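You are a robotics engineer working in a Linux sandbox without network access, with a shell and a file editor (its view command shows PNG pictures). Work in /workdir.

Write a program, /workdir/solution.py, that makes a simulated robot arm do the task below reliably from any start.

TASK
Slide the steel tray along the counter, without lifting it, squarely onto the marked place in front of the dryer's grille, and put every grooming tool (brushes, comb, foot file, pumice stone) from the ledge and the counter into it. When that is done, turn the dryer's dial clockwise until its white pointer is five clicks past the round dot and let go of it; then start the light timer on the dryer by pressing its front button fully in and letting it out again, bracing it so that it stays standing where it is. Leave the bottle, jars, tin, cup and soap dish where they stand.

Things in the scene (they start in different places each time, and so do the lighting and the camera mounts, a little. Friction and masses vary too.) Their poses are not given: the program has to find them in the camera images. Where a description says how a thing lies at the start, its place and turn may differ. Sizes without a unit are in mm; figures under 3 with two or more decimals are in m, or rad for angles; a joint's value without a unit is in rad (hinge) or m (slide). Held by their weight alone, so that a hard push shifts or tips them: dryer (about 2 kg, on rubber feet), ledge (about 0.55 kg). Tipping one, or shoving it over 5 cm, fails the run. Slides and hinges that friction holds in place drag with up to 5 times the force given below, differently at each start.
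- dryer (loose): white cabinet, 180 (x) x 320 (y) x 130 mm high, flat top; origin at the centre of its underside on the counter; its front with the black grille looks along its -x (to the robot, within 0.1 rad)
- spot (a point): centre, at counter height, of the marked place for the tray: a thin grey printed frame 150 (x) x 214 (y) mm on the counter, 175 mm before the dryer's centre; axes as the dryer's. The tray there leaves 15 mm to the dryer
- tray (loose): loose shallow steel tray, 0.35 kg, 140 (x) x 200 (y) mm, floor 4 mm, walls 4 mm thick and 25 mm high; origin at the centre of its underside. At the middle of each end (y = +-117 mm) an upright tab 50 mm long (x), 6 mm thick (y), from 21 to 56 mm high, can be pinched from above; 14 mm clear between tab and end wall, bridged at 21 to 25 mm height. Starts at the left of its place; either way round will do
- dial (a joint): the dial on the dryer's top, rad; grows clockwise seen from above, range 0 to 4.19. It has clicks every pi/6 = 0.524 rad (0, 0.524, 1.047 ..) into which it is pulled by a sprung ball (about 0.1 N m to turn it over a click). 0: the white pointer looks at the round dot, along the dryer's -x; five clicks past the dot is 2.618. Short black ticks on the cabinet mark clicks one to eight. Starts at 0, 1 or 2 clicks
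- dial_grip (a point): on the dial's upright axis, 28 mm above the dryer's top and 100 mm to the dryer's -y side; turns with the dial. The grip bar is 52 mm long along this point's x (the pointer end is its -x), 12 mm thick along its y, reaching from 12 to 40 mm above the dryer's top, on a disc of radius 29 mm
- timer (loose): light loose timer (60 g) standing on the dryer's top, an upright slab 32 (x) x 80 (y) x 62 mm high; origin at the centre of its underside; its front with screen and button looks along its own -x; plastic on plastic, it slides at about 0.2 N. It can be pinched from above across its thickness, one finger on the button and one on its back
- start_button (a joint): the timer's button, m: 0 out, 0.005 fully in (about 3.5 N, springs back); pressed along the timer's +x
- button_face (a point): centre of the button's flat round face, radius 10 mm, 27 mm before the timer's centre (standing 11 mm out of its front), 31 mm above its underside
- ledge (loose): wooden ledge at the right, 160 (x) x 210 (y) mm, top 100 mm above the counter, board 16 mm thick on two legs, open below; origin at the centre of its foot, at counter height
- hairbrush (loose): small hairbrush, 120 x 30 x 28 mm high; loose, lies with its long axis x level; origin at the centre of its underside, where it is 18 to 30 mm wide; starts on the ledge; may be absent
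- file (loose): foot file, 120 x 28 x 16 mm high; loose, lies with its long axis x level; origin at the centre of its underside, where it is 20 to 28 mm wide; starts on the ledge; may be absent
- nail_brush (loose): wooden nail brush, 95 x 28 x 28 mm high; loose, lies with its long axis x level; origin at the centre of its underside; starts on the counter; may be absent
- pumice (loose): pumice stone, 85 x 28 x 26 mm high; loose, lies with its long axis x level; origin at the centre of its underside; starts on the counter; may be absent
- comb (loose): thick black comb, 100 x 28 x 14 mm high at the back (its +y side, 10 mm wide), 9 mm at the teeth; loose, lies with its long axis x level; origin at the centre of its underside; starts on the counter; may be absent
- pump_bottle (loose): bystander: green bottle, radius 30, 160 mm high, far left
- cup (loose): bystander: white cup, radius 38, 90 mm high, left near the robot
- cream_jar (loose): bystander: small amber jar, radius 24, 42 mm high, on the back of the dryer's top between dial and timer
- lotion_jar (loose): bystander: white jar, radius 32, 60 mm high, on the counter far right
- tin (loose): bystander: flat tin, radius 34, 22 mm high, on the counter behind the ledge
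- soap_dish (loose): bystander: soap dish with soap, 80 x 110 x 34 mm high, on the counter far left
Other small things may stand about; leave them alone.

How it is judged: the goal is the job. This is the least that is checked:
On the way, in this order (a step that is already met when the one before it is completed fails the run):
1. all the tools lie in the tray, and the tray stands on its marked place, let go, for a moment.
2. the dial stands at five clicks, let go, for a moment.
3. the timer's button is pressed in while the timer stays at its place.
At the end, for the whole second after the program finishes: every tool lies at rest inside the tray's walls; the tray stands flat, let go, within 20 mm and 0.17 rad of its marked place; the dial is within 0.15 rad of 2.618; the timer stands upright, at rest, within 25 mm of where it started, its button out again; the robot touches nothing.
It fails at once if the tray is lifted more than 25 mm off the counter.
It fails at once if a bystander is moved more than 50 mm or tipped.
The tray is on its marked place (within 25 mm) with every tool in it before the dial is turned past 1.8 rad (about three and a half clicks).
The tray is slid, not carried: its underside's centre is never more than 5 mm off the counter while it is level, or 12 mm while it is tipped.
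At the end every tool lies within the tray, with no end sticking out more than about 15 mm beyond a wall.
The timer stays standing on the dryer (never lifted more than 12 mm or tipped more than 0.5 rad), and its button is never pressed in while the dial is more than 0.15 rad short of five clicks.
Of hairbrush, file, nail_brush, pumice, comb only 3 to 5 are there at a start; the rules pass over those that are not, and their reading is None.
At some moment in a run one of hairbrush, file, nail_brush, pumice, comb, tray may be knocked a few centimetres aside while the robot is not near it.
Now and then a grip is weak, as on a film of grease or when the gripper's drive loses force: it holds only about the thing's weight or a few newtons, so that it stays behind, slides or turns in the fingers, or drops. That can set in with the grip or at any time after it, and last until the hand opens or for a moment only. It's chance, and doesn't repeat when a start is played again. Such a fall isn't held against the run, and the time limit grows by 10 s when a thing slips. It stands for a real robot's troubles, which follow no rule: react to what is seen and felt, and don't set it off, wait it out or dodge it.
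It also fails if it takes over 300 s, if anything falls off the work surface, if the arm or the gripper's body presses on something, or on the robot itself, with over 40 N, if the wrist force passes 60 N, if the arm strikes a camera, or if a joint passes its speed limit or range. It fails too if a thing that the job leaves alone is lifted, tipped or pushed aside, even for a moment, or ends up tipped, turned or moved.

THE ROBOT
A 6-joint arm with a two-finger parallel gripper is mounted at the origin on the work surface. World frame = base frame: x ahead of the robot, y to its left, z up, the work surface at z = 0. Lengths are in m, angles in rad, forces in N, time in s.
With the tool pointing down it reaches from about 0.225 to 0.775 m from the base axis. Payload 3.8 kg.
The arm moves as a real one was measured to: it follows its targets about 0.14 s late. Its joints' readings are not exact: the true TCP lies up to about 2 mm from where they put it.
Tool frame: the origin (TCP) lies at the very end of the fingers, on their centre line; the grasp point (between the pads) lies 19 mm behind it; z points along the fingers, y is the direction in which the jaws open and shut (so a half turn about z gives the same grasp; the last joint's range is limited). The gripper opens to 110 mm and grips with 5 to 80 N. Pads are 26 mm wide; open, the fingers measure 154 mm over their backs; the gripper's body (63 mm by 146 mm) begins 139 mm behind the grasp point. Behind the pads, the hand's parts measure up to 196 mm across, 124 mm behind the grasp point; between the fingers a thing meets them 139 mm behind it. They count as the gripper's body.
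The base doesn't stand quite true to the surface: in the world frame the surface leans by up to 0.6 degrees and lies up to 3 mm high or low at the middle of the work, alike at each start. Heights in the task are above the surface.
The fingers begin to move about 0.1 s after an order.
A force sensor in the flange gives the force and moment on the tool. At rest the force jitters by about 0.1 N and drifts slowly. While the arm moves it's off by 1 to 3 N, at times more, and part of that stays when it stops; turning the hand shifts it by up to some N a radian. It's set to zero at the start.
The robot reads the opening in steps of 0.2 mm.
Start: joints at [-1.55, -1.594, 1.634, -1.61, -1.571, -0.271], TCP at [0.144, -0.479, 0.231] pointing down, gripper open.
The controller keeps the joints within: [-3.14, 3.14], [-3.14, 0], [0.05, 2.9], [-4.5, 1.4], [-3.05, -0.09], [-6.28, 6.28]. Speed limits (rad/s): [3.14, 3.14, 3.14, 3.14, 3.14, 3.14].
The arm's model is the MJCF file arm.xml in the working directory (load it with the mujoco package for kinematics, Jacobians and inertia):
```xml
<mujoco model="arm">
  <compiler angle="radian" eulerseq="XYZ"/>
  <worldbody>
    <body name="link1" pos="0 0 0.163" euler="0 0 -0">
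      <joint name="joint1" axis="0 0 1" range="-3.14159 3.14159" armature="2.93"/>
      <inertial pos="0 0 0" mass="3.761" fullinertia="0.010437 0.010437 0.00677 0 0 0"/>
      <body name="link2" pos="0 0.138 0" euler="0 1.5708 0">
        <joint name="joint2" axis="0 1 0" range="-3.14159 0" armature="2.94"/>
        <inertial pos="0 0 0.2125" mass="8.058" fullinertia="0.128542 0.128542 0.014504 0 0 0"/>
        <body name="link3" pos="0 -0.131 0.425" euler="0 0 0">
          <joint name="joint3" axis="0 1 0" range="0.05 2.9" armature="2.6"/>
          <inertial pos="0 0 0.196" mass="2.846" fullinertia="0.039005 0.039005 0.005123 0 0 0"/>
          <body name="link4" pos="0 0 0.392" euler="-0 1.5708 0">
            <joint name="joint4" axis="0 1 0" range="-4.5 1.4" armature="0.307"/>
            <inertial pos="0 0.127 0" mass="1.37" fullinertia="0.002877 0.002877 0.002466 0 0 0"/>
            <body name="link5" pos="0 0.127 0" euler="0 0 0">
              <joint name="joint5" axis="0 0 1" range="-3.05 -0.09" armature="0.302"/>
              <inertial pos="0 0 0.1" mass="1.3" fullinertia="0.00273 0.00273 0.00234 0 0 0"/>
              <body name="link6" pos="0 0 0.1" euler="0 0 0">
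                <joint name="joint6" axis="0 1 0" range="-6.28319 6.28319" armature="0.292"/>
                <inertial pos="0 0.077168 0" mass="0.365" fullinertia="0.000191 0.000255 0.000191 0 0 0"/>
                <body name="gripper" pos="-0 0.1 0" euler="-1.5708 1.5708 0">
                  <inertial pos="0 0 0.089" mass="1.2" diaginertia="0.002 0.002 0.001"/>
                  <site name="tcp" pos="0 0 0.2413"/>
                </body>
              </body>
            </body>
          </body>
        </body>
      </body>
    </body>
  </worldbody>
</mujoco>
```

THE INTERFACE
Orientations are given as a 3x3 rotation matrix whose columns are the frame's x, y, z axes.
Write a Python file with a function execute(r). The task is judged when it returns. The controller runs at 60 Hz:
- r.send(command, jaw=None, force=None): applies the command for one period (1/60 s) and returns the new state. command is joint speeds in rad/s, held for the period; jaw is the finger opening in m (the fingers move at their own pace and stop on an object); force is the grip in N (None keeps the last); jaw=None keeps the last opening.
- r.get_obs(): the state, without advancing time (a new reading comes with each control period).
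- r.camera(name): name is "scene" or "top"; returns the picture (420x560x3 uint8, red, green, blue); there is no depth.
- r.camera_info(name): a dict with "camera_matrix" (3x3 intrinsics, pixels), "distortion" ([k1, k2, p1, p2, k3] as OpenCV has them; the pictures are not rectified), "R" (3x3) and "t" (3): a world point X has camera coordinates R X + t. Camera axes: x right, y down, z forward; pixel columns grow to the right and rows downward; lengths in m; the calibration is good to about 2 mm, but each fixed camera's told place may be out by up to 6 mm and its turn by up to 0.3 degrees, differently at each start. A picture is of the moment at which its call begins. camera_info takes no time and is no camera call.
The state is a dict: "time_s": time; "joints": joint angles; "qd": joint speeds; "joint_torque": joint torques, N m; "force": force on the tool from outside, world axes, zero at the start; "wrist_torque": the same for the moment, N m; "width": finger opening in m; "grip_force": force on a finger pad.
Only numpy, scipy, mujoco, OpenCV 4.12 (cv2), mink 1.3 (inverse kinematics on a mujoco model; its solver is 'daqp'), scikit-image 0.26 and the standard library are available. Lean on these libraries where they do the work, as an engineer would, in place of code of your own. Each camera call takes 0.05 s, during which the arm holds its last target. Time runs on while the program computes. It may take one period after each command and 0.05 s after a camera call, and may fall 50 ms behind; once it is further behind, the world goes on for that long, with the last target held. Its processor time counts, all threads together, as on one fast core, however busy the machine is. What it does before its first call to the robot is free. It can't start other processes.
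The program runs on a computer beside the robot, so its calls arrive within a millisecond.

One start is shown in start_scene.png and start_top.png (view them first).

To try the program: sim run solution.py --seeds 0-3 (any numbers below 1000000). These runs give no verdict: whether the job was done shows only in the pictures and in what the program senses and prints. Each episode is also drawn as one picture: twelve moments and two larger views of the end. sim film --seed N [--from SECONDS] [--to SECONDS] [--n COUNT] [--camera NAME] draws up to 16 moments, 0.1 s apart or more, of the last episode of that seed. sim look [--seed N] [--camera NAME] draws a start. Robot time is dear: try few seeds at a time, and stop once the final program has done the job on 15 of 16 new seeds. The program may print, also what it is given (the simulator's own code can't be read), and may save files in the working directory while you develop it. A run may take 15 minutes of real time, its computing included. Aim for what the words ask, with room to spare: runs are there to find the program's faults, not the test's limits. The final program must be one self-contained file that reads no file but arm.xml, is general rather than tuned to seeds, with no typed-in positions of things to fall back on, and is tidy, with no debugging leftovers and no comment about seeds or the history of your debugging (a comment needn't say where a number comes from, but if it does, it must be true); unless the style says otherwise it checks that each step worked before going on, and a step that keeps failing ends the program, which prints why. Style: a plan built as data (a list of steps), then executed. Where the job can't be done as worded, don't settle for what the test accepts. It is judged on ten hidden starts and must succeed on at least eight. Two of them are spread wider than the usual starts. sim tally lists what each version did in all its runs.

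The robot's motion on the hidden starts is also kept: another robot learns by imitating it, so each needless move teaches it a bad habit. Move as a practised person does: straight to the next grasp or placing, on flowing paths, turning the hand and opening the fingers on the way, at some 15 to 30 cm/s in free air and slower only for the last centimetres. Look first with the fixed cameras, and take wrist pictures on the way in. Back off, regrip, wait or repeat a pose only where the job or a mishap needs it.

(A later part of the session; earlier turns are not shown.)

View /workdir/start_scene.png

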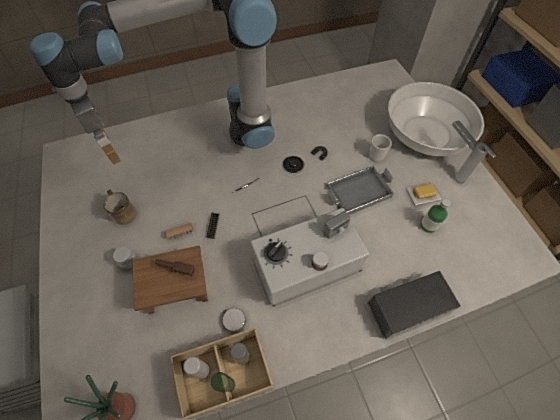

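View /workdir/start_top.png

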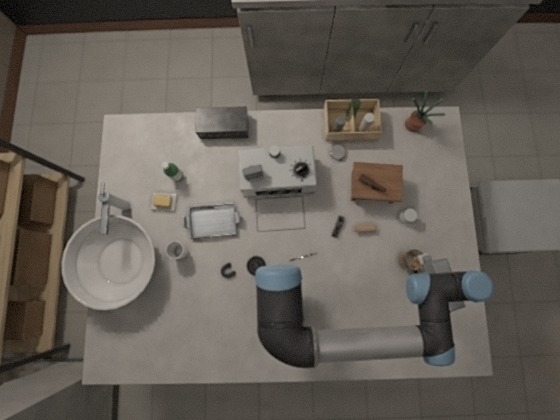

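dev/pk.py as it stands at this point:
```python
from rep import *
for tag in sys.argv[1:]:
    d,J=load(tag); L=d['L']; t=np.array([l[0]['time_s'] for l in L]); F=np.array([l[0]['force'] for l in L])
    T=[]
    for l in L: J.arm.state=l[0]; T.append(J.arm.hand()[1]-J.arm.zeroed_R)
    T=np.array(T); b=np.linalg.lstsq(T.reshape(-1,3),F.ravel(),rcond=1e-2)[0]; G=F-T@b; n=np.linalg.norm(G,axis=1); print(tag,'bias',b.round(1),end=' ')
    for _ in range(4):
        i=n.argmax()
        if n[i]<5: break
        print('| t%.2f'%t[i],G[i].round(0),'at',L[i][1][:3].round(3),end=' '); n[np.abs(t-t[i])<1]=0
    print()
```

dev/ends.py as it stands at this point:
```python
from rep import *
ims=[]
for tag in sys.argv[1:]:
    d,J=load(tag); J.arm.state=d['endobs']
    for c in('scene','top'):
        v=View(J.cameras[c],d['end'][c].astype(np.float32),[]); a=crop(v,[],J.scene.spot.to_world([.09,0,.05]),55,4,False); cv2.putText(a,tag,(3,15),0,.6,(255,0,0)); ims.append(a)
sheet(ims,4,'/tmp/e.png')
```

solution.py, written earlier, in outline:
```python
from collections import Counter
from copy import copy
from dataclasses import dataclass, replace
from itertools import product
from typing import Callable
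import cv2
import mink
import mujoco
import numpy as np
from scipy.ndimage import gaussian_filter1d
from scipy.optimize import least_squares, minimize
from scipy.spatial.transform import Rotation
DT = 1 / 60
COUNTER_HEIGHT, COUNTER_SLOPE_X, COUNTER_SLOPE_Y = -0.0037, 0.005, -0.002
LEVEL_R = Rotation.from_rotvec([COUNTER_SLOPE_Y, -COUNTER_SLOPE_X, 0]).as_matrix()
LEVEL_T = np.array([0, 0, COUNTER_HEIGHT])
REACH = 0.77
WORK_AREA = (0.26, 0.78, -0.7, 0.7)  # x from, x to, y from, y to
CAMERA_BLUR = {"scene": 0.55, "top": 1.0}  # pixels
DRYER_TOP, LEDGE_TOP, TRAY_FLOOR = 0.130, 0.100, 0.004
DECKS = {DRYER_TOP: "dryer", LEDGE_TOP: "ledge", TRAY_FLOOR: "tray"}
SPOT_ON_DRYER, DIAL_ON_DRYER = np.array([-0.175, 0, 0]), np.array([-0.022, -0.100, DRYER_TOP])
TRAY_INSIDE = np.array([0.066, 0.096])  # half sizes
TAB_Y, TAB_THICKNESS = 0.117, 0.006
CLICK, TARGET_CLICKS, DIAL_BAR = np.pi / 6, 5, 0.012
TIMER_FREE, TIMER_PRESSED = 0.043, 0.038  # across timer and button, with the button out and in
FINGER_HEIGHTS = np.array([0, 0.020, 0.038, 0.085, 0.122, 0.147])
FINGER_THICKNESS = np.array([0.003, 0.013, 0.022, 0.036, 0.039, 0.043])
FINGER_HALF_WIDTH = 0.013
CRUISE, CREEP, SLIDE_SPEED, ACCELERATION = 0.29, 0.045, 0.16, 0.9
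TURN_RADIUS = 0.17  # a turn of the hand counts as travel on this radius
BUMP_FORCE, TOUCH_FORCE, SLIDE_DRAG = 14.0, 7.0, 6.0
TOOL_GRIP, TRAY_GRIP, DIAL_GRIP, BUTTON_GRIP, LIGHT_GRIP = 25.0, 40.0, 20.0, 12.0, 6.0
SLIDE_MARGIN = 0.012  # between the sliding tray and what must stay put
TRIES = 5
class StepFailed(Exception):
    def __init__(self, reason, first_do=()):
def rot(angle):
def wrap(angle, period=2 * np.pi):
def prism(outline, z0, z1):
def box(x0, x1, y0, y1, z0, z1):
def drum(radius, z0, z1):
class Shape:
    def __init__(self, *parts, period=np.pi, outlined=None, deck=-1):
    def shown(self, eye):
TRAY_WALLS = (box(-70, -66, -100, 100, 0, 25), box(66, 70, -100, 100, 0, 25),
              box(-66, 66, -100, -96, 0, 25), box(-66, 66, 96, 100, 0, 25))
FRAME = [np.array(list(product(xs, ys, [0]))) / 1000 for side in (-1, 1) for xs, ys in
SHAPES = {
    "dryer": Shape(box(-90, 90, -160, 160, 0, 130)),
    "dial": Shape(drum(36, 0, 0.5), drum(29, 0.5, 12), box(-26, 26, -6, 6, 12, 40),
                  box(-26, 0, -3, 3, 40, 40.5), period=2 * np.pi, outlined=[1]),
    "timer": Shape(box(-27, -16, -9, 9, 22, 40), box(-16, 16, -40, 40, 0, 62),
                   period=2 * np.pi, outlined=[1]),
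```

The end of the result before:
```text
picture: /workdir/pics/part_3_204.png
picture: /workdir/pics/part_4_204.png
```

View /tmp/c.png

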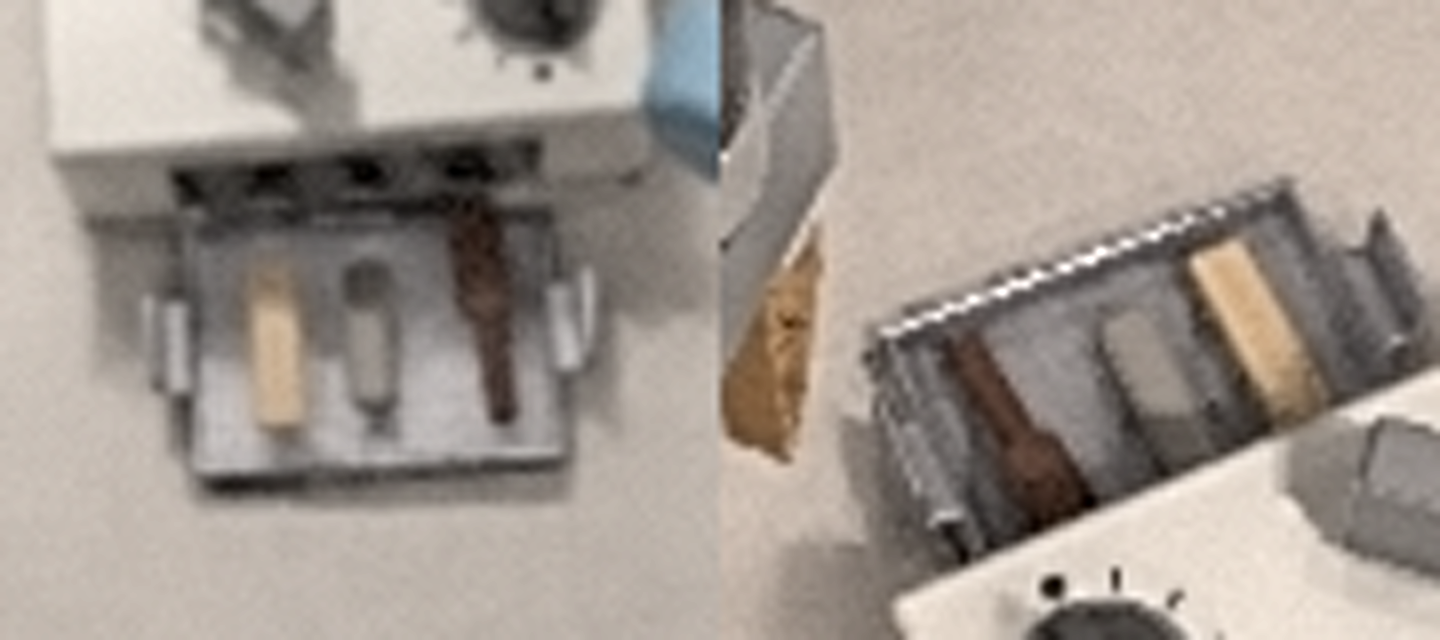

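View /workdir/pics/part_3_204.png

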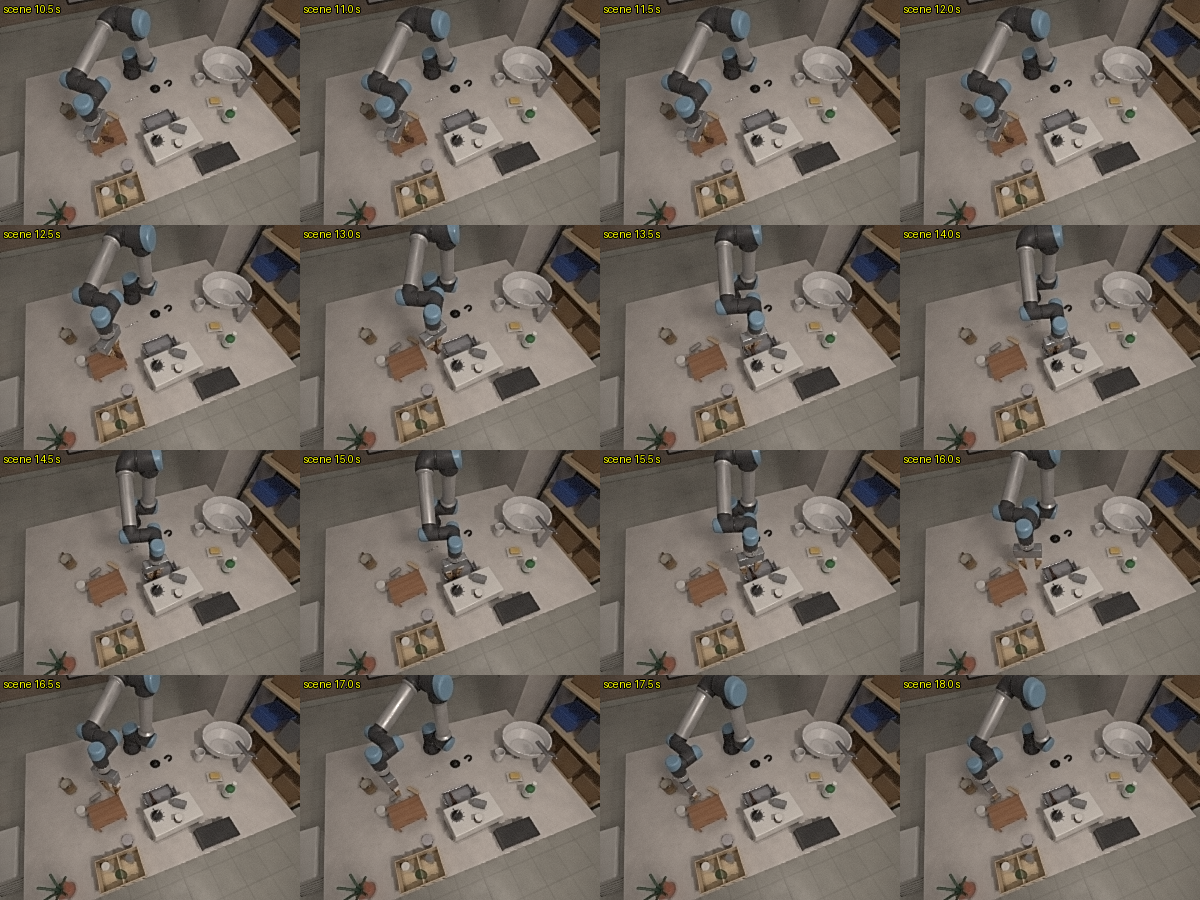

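```bash
cd /workdir && export OPENBLAS_NUM_THREADS=1 OMP_NUM_THREADS=1 && sim run dev/wrap.py --seeds 204,206 2>&1 | tail -30; cat dev/rep.py dev/lay.py dev/ser.py
```

```text
seed 204: ran (37.2 s, 3.42 s of it while the program computed)
  peaks (forces smoothed over 0.04 s; joint_speed as a share of its limit): {'wrist_N': 8.87, 'joint_speed': 0.43}
  printed:
      7.7 s  done: slide the tray onto its place
     13.7 s  done: put the hairbrush in the tray
     20.3 s  done: put the pumice in the tray
     25.8 s  done: put the nail_brush in the tray
     30.7 s  done: turn the dial to five clicks
     33.7 s  done: start the timer
     35.4 s  done: withdraw and check
    log 2993
seed 206: ran (39.1 s, 3.07 s of it while the program computed)
  peaks (forces smoothed over 0.04 s; joint_speed as a share of its limit): {'wrist_N': 14.26, 'joint_speed': 0.49}
  printed:
     10.2 s  done: slide the tray onto its place
     16.0 s  done: put the file in the tray
     20.2 s  done: put the pumice in the tray
     26.2 s  done: put the nail_brush in the tray
     31.4 s  done: turn the dial to five clicks
     35.8 s  done: start the timer
     37.6 s  done: withdraw and check
    log 9470
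seed 204 drawn, picture: /workdir/pics/film_128_204.png
seed 206 drawn, picture: /workdir/pics/film_128_206.png
2 run
import sys,pickle; sys.path.insert(0,'/workdir')
from solution import *
from t5 import Still
from common import save
def load(tag):
    d=pickle.load(open('/workdir/data/r%s.pkl'%tag,'rb')); J=Job(Still(d))
    for c,(R,e) in d['cams'].items(): J.cameras[c].R,J.cameras[c].eye=R,e
    J.scene.light=d['light']; J.scene.spot=Thing('tray',d['spot']); J.scene.things={k:Thing(k,p,z) for k,(p,z) in d['things'].items()}
    return d,J
def view(d,J,i):
    c,o,im=d['P'][i]; J.arm.state=o; return View(J.cameras[c],im.astype(np.float32),J.arm.hulls())
def crop(v,things,at,r,sc,draw=True):
    c=np.round(v.camera.project(at)).astype(int)-r
    a=cv2.resize(v.rgb[max(c[1],0):c[1]+2*r,max(c[0],0):c[0]+2*r]*190,(2*r*sc,)*2,interpolation=cv2.INTER_CUBIC)
    m=cv2.resize(v.arm[max(c[1],0):c[1]+2*r,max(c[0],0):c[0]+2*r],(2*r*sc,)*2,interpolation=cv2.INTER_NEAREST); a[m>0,1]+=25
    for t in things if draw else []:
        for f in t.shape.tops[(1 if t.name=='tray' else 0):]:
            p=t.to_world(t.shape.corners[t.shape.faces[f]])
            cv2.polylines(a,[((v.camera.project(p)-c+.5)*sc*16-8).astype(np.int32)],1,(255,0,0) if t.name in TOOLS else (0,0,255),1,8,4)
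    return a
def sheet(ims,n,path):
    ims=ims+[ims[0]*0]*(-len(ims)%n); save(path,np.vstack([np.hstack(ims[i:i+n]) for i in range(0,len(ims),n)]))
def plot(d,path,t0=0,t1=999):
    L=[l for l in d['L'] if t0<=l[0]['time_s']<=t1]; t=np.array([l[0]['time_s'] for l in L]); im=np.full((900,2000,3),255,np.uint8); X=(t-t[0])/(t[-1]-t[0])*1990
    def ln(y,c): cv2.polylines(im,[(np.c_[X,y]*16).astype(np.int32)],0,c,1,16,4)
    F=np.array([l[0]['force'] for l in L])
    for k in range(-20,21,10): ln(X*0+200-k*8,(220,220,220))
    for k,c in enumerate(((255,0,0),(0,160,0),(0,0,255))): ln(200-F[:,k]*8,c)
    ln(650-np.array([l[0]['width'] for l in L])*2500,(0,0,0)); ln(650-np.array([l[0]['grip_force'] for l in L])*4,(255,0,255)); ln(890-np.array([l[1][2] for l in L])*900,(0,0,255))
    for s in range(int(t[0])+1,int(t[-1])+1): cv2.putText(im,str(s),(int((s-t[0])/(t[-1]-t[0])*1990),15),0,.4,(0,0,0))
    save(path,im)
if __name__=='__main__':
    d,J=load(sys.argv[1]); ims=[]
    for c in d['calls']:
        f=c['fit']; print('%.1f %-10s nv%d %s'%(c['t'],c['name'],c['nv'],'MOVED' if c['moved'] else '     '),f and 'share %.2f gain %d vis %.2f d %s'%(f[0],f[1],f[2],(f[3]*1000).round(1)))
        if c['name']=='tray' or c['nv']==1 or c['moved']:
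            th=[Thing(k,p,z) for k,(p,z) in c['things'].items()]
            for i in range(c['pic']-c['nv'],c['pic']):
                a=crop(view(d,J,i),th,np.r_[c['things'][c['name']][0][:2],c['things'][c['name']][1]],40,4); cv2.putText(a,'%.1f %s'%(c['t'],c['name']),(3,15),0,.5,(255,255,0)); ims.append(a)
    sheet(ims,6,'/tmp/c.png'); plot(d,'/tmp/d.png')
from rep import *
ims=[]
for tag in sys.argv[1:]:
    d,J=load(tag); L=d['L']; S=J.scene
    z=np.array([l[1][2] for l in L]); w=np.array([l[0]['width'] for l in L]); g=np.array([l[0]['grip_force'] for l in L])
    for i in range(60,len(L)-1):
        if g[i]>15 and g[i+1]<15 and z[i]<.03 and S.spot.outside(L[i][1][:3])<0 and w[i]>.012:
            seg=L[i-75:i+1]; Z=[]
            for l in seg: J.arm.state=l[0]; Z.append(J.arm.hand()[0][2])
            Z=np.array(Z); F=np.array([l[0]['force'] for l in seg]); M=np.array([l[0]['wrist_torque'] for l in seg])
            k=np.argmax(Z-Z[-1]<.032); F=F-F[k-3:k+3].mean(0); M=M-M[k-3:k+3].mean(0)
            Mt=M-np.cross([0,0,-.2413],F)
            im=np.full((240,330,3),255,np.uint8); X=np.arange(76)*4.3
            def ln(y,c): cv2.polylines(im,[(np.c_[X,y]*16).astype(np.int32)],0,c,1,16,4)
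            ln(X*0+80,(200,)*3); ln(X*0+170,(200,)*3); ln(80-F[:,2]*10,(0,0,255)); ln(80-F[:,0]*10,(255,0,0)); ln(170-M[:,1]*150,(0,150,0)); ln(170-Mt[:,1]*150,(200,0,200))
            for h in(.032,.021,.009): x=int(X[np.argmax(Z-Z[-1]<h)]); cv2.line(im,(x,0),(x,240),(180,180,180))
            cv2.putText(im,'%s %.1f w%.0f z%.0f'%(tag,L[i][0]['time_s'],w[i]*1000,Z[-1]*1000),(3,12),0,.45,(0,0,0)); cv2.rectangle(im,(0,0),(329,239),(0,0,0)); ims.append(im)
sheet(ims,6,'/tmp/c.png')
from rep import *
d,J=load(sys.argv[1])
for o,p,j,f in d['L']:
    if float(sys.argv[2])<o['time_s']<float(sys.argv[3]):
        J.arm.state=o; print('%.2f'%o['time_s'],(J.arm.hand()[0]*1000).round(1),'yaw %.2f w %.1f gf %.1f'%(p[3],o['width']*1000,o['grip_force']),o['force'].round(1))
```

```bash
cd /workdir && export OPENBLAS_NUM_THREADS=1 OMP_NUM_THREADS=1 && python dev/pk.py 2993 9470; python dev/ends.py 2993 9470; python dev/rep.py 2993; cp /tmp/c.png /tmp/c1.png; python dev/lay.py 2993 9470 4623 3473 5460
```

View /tmp/e.png

View /tmp/c1.png

View /tmp/c.png

```text
2993 bias [-0.  -0.6  3.2] | t29.82 [-9. -1.  3.] at [ 0.673 -0.044  0.147] | t6.07 [0. 5. 1.] at [0.468 0.08  0.034] 
9470 bias [ 0.4 -0.7  0.8] | t20.17 [-4.  1. 16.] at [ 0.449 -0.067  0.016] | t18.10 [-2.  1.  6.] at [ 0.453 -0.222  0.01 ] 
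4.9 tray       nv1       None
9.1 hairbrush  nv1       None
10.1 tray       nv2       None
12.1 tray       nv1       None
15.7 pumice     nv1       None
16.6 tray       nv2       None
16.6 hairbrush  nv2       share 0.64 gain 1283 vis 0.85 d [ 5.3 -2.4 39.2]
19.1 tray       nv1       None
21.8 nail_brush nv1       None
22.8 tray       nv2       None
22.8 hairbrush  nv2       share 0.59 gain 1056 vis 0.85 d [ 2.7 -1.  19. ]
22.8 pumice     nv2       share 0.36 gain 356 vis 1.00 d [  7.5  -0.8 -21.3]
24.6 tray       nv1       None
27.9 tray       nv2       None
27.9 hairbrush  nv2 MOVED share 0.09 gain 56 vis 0.85 d [  -0.2    2.  -114.7]
27.9 pumice     nv2       share 0.42 gain 188 vis 1.00 d [  3.   -1.7 -12.5]
27.9 nail_brush nv2       share 0.58 gain 389 vis 1.00 d [ 2.4 -1.8  0.6]
35.4 tray       nv2       None
35.4 hairbrush  nv2 MOVED share 0.11 gain 170 vis 0.85 d [  1.4   2.9 -60. ]
35.4 pumice     nv2       share 0.40 gain 430 vis 1.00 d [ 2.9 -0.5 14.5]
35.4 nail_brush nv2       share 0.60 gain 1043 vis 1.00 d [ 2.  -1.3 11.9]
```

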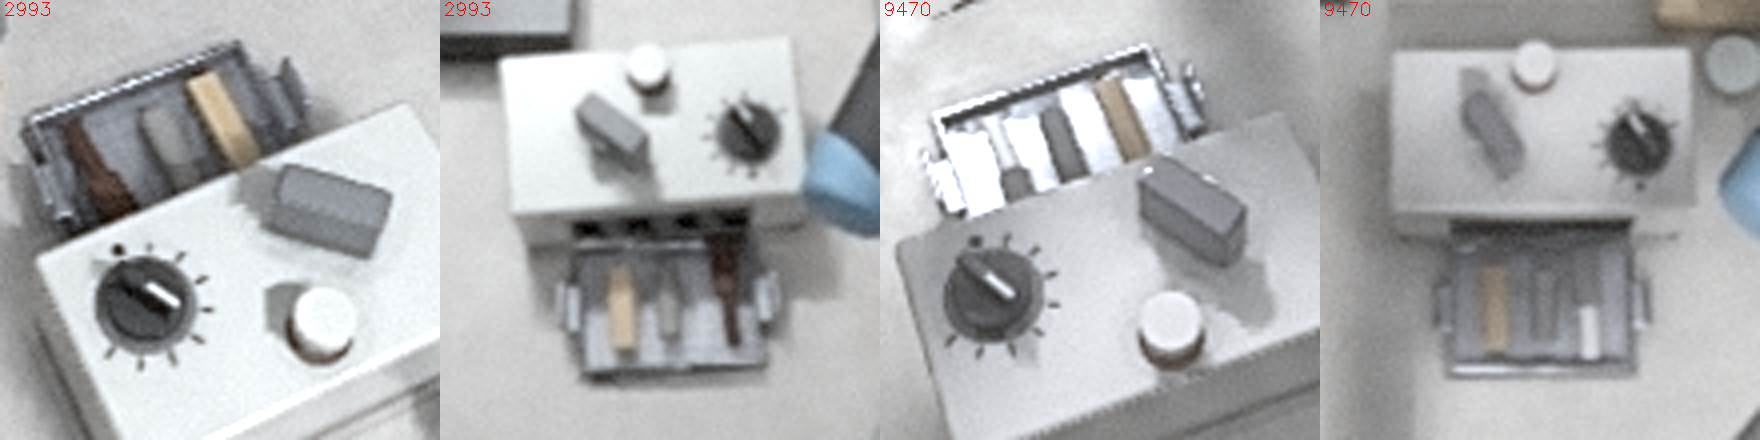

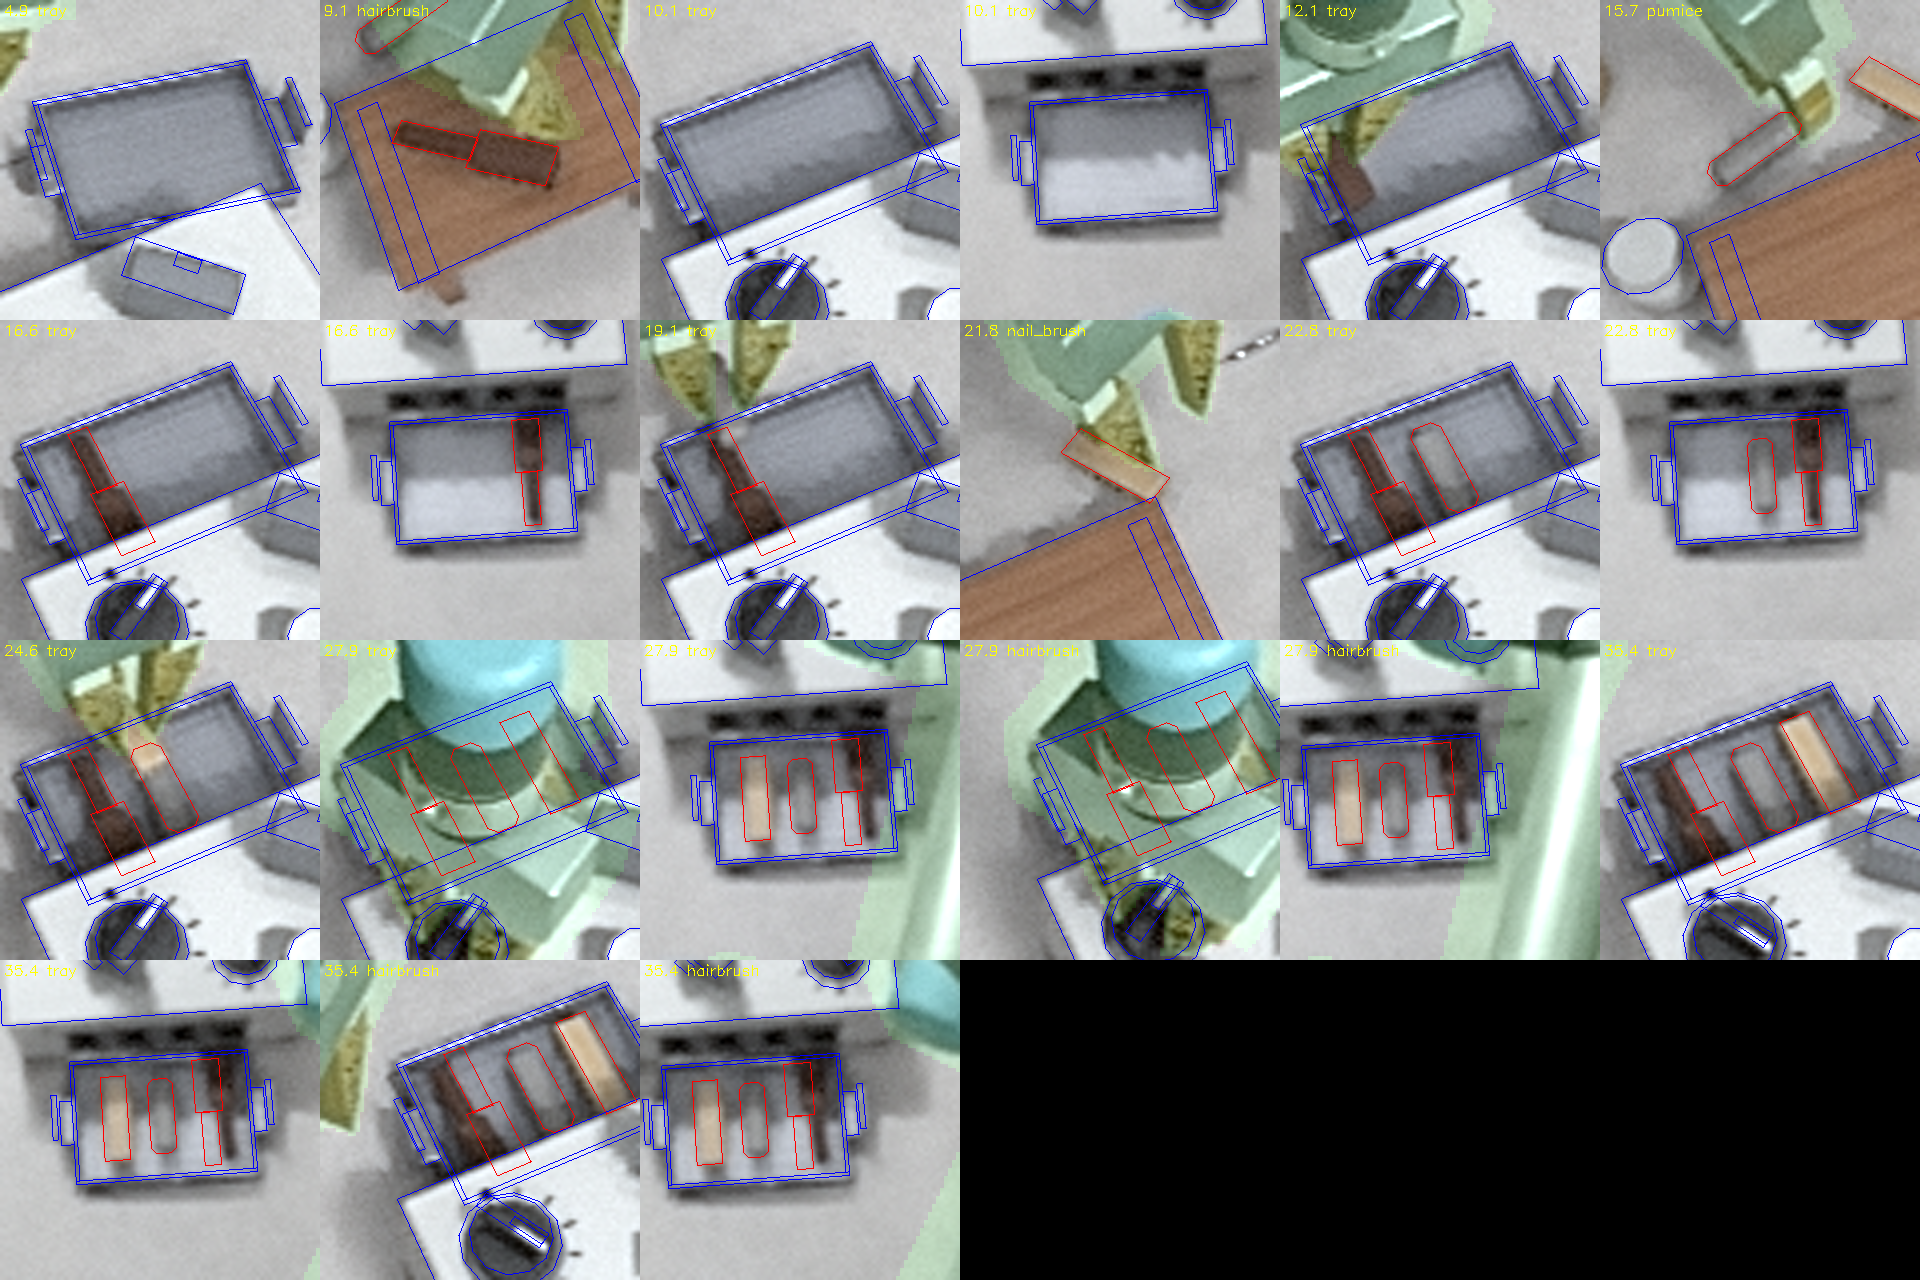

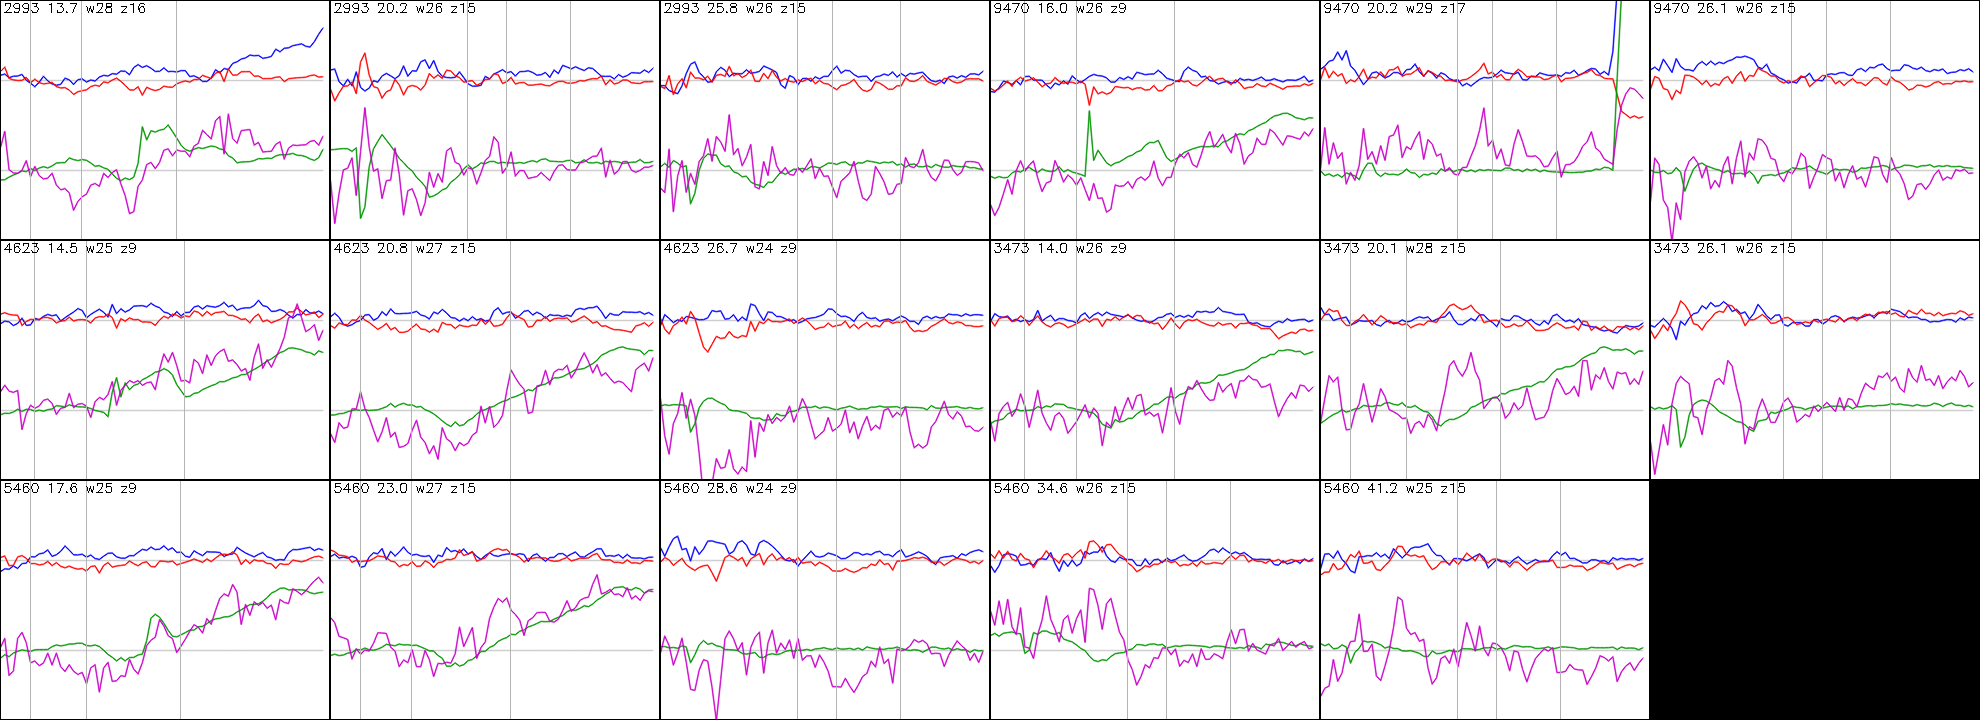

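```bash
cd /workdir && export OPENBLAS_NUM_THREADS=1 OMP_NUM_THREADS=1 && cat > dev/tilt.py <<'E'
from rep import *
import solution as so
from dataclasses import dataclass
@dataclass
class Tilted(Thing):
    tilt: float=0; lift: float=0
    def to_world(s,p): return (np.asarray(p)@Rotation.from_rotvec([0,-s.tilt,0]).as_matrix().T+[0,0,s.lift])@rot(s.pose[2]).T+s.origin
d,J=load('2993'); S=J.scene
for c in d['calls']:
    if c['name']!='hairbrush' or c['nv']<2: continue
    S.things={k:Thing(k,p,z) for k,(p,z) in c['things'].items()}
    V=[view(d,J,i) for i in range(c['pic']-2,c['pic'])]
    print('t',c['t'])
    def acc(r): print('  cand',S['tray'].to_local(r.thing.origin).round(3),r.thing.z,'share %.2f gain %d vis %.2f rest %.2f'%(r.share,r.gain,r.visible,r.rest),is_tool(r),may_be_tool(r),r.colours.round(2).tolist()); return may_be_tool(r)
    f=S.find_tool('hairbrush',V,[0.0,TRAY_FLOOR],area_round(S['hairbrush'].origin,.07),acc) or S['hairbrush']
    for tilt in (0,.1,.2,.3):
        r=S.refine(Tilted('hairbrush',f.pose,TRAY_FLOOR,tilt,max(0,.06*tilt-.012)),V,6,LENGTHWISE); print('  tilt',tilt,S['tray'].to_local(r.thing.origin).round(4),'share %.2f gain %d'%(r.share,r.gain))
E
python dev/tilt.py; python dev/ser.py 9470 17.6 20.3 | awk 'NR%3==0'
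```

```text
t 16.5667
  cand [-0.007  0.054  0.004] 0.004 share 0.67 gain 1327 vis 0.83 rest 0.69 True True [[0.41, 0.34, 0.32], [0.35, 0.28, 0.25]]
  tilt 0 [-0.0068  0.0543  0.004 ] share 0.67 gain 1328
  tilt 0.1 [-0.0087  0.0542  0.004 ] share 0.67 gain 1334
  tilt 0.2 [-0.0099  0.0544  0.004 ] share 0.66 gain 1312
  tilt 0.3 [-0.0127  0.0551  0.004 ] share 0.65 gain 1300
t 22.7833
  cand [-0.01   0.054  0.004] 0.004 share 0.63 gain 1092 vis 0.79 rest 0.76 True True [[0.42, 0.35, 0.33], [0.36, 0.28, 0.26]]
  tilt 0 [-0.01    0.0543  0.004 ] share 0.63 gain 1097
  tilt 0.1 [-0.0097  0.0545  0.004 ] share 0.63 gain 1123
  tilt 0.2 [-0.0109  0.0543  0.004 ] share 0.62 gain 1099
  tilt 0.3 [-0.0136  0.0551  0.004 ] share 0.61 gain 1079
t 27.9333
  cand [-0.012  0.07   0.004] 0.004 share 0.54 gain 283 vis 0.78 rest 0.73 False True [[0.39, 0.33, 0.32], [0.27, 0.21, 0.19]]
  tilt 0 [-0.012   0.0703  0.004 ] share 0.54 gain 284
  tilt 0.1 [-0.0143  0.07    0.004 ] share 0.53 gain 282
  tilt 0.2 [-0.0149  0.0697  0.004 ] share 0.53 gain 281
  tilt 0.3 [-0.0137  0.07    0.004 ] share 0.52 gain 278
t 35.4083
  cand [-0.012  0.069  0.004] 0.004 share 0.54 gain 737 vis 0.79 rest 0.82 True True [[0.4, 0.33, 0.31], [0.28, 0.21, 0.18]]
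  tilt 0 [-0.0123  0.0687  0.004 ] share 0.54 gain 741
  tilt 0.1 [-0.0132  0.0688  0.004 ] share 0.53 gain 731
  tilt 0.2 [-0.0122  0.0685  0.004 ] share 0.51 gain 703
  tilt 0.3 [-0.0148  0.0692  0.004 ] share 0.51 gain 710
17.65 [ 452.3 -225.7   20.6] yaw 3.06 w 46.0 gf 0.0 [ 0.9 -0.2  0.3]
17.70 [ 452.4 -224.9   18.5] yaw 3.06 w 46.0 gf 0.0 [0.7 0.2 0.8]
17.75 [ 452.4 -224.1   16.3] yaw 3.06 w 46.0 gf 0.0 [0.5 0.2 0.8]
17.80 [ 452.5 -223.4   14.3] yaw 3.06 w 46.0 gf 0.0 [ 0.9 -0.6  0.8]
17.85 [ 452.5 -222.7   12.6] yaw 3.06 w 46.0 gf 0.0 [ 0.8 -0.3  0.2]
18.00 [ 452.6 -221.8   10.4] yaw 3.06 w 31.7 gf 1.7 [0.5 1.3 2.8]
18.05 [ 452.6 -221.8   10.4] yaw 3.06 w 29.6 gf 23.8 [-0.9  0.2  5.5]
18.10 [ 452.6 -221.8   10.4] yaw 3.06 w 29.6 gf 23.8 [-1.3  0.3  5.8]
18.15 [ 452.6 -221.8   10.4] yaw 3.06 w 29.6 gf 23.7 [-0.7  0.3  4.6]
18.20 [ 452.6 -222.    10.7] yaw 3.06 w 29.6 gf 23.2 [ 0.6 -0.1  0.6]
18.25 [ 452.4 -222.3   11.7] yaw 3.06 w 29.4 gf 23.1 [ 0.1  0.  -1. ]
18.30 [ 452.3 -223.2   14.2] yaw 3.06 w 29.4 gf 23.1 [ 1.  -0.1 -1.8]
18.35 [ 452.2 -224.7   18.4] yaw 3.06 w 29.4 gf 23.1 [ 0.8  0.8 -2.3]
18.40 [ 452.  -227.    24.5] yaw 3.07 w 29.4 gf 23.1 [ 0.6  0.1 -3.4]
18.45 [ 451.8 -229.5   32.5] yaw 3.07 w 29.4 gf 23.1 [ 0.4 -0.7 -2.8]
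18.50 [ 451.7 -231.    41.8] yaw 3.07 w 29.4 gf 23.1 [ 0.5 -2.  -0.5]
18.55 [ 451.4 -230.4   51.5] yaw 3.08 w 29.4 gf 23.1 [ 0.3 -3.5 -1.5]
18.60 [ 451.2 -227.    60.8] yaw 3.08 w 29.4 gf 23.1 [-0.3 -3.5 -0.1]
18.65 [ 451.  -220.5   69.1] yaw 3.09 w 29.4 gf 23.1 [ 0.8 -3.8 -0.2]
18.70 [ 450.9 -211.3   76. ] yaw 3.10 w 29.4 gf 23.1 [ 0.4 -3.6  0. ]
18.75 [ 450.7 -200.1   81.4] yaw 3.11 w 29.4 gf 23.1 [-0.1 -1.8  0.9]
18.80 [ 450.6 -187.8   85.2] yaw 3.12 w 29.4 gf 23.1 [ 0.9 -0.9  1.5]
18.85 [ 450.5 -175.    87.6] yaw 3.13 w 29.4 gf 23.1 [ 0.2 -1.   0. ]
18.90 [ 450.4 -161.9   88.8] yaw 3.13 w 29.4 gf 23.1 [ 0.3 -0.2  1.1]
18.95 [ 450.3 -148.6   89. ] yaw 3.14 w 29.4 gf 23.1 [ 0.7 -1.2  1.3]
19.00 [ 450.2 -135.3   88.2] yaw 3.15 w 29.4 gf 23.1 [-0.1 -0.3  0.2]
19.10 [ 449.8 -111.5   84.6] yaw 3.15 w 29.4 gf 23.1 [ 0.2  0.3 -0.7]
19.15 [ 449.9 -103.    82.4] yaw 3.16 w 29.4 gf 23.1 [ 0.9 -1.7 -0.2]
19.20 [449.9 -93.6  78.9] yaw 3.16 w 29.4 gf 23.1 [ 1.1 -3.1 -0. ]
19.25 [449.9 -84.4  74. ] yaw 3.16 w 29.4 gf 23.1 [0.7 0.1 0.3]
19.30 [449.8 -76.9  67.8] yaw 3.16 w 29.4 gf 23.1 [1.3 0.7 0.1]
19.35 [449.7 -72.   61. ] yaw 3.16 w 29.4 gf 23.1 [ 0.9  1.5 -0.1]
19.40 [449.6 -69.3  54.1] yaw 3.16 w 29.4 gf 23.1 [ 0.1 -0.9 -0.2]
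19.45 [449.4 -67.9  48.2] yaw 3.16 w 29.4 gf 23.1 [-0.1 -1.1 -0.7]
19.50 [449.3 -67.3  43.5] yaw 3.16 w 29.4 gf 23.1 [ 0.4 -1.  -1.3]
19.55 [449.3 -67.   39.9] yaw 3.16 w 29.4 gf 23.1 [ 1.8 -1.1 -0.5]
19.60 [449.3 -66.9  37. ] yaw 3.16 w 29.4 gf 23.1 [ 0.4 -1.1 -0.2]
19.65 [449.3 -66.9  34.5] yaw 3.16 w 29.4 gf 23.1 [ 0.1 -1.2 -0.1]
19.70 [449.4 -66.9  32.1] yaw 3.16 w 29.4 gf 23.1 [ 0.9 -1.4 -0.7]
19.75 [449.4 -66.8  29.7] yaw 3.16 w 29.4 gf 23.1 [ 0.4 -1.2 -0.4]
19.80 [449.4 -66.8  27.4] yaw 3.16 w 29.4 gf 23.1 [ 0.2 -1.  -0.3]
19.85 [449.4 -66.8  25.2] yaw 3.16 w 29.4 gf 23.1 [-0.1 -0.7 -0.4]
19.90 [449.4 -66.8  22.9] yaw 3.16 w 29.4 gf 23.1 [ 0.4 -1.1  0.2]
19.95 [449.4 -66.8  20.8] yaw 3.16 w 29.4 gf 23.1 [ 0.9 -0.5  0.2]
20.00 [449.4 -66.8  19. ] yaw 3.16 w 29.4 gf 23.1 [ 0.6 -1.  -0.2]
20.05 [449.3 -66.8  17.7] yaw 3.16 w 29.4 gf 23.3 [ 0.2 -0.4  2.1]
20.10 [449.5 -66.9  17.2] yaw 3.16 w 29.4 gf 23.6 [-3.3 -0.3 14.1]
20.15 [449.7 -67.   17.1] yaw 3.16 w 29.4 gf 23.7 [-3.7 -0.3 15.9]
20.20 [449.7 -67.1  16.9] yaw 3.16 w 33.2 gf 0.1 [ 1.  -1.8  0.7]
20.25 [449.5 -66.9  16.5] yaw 3.16 w 36.6 gf 0.0 [ 0.5 -1.3  0.2]
```

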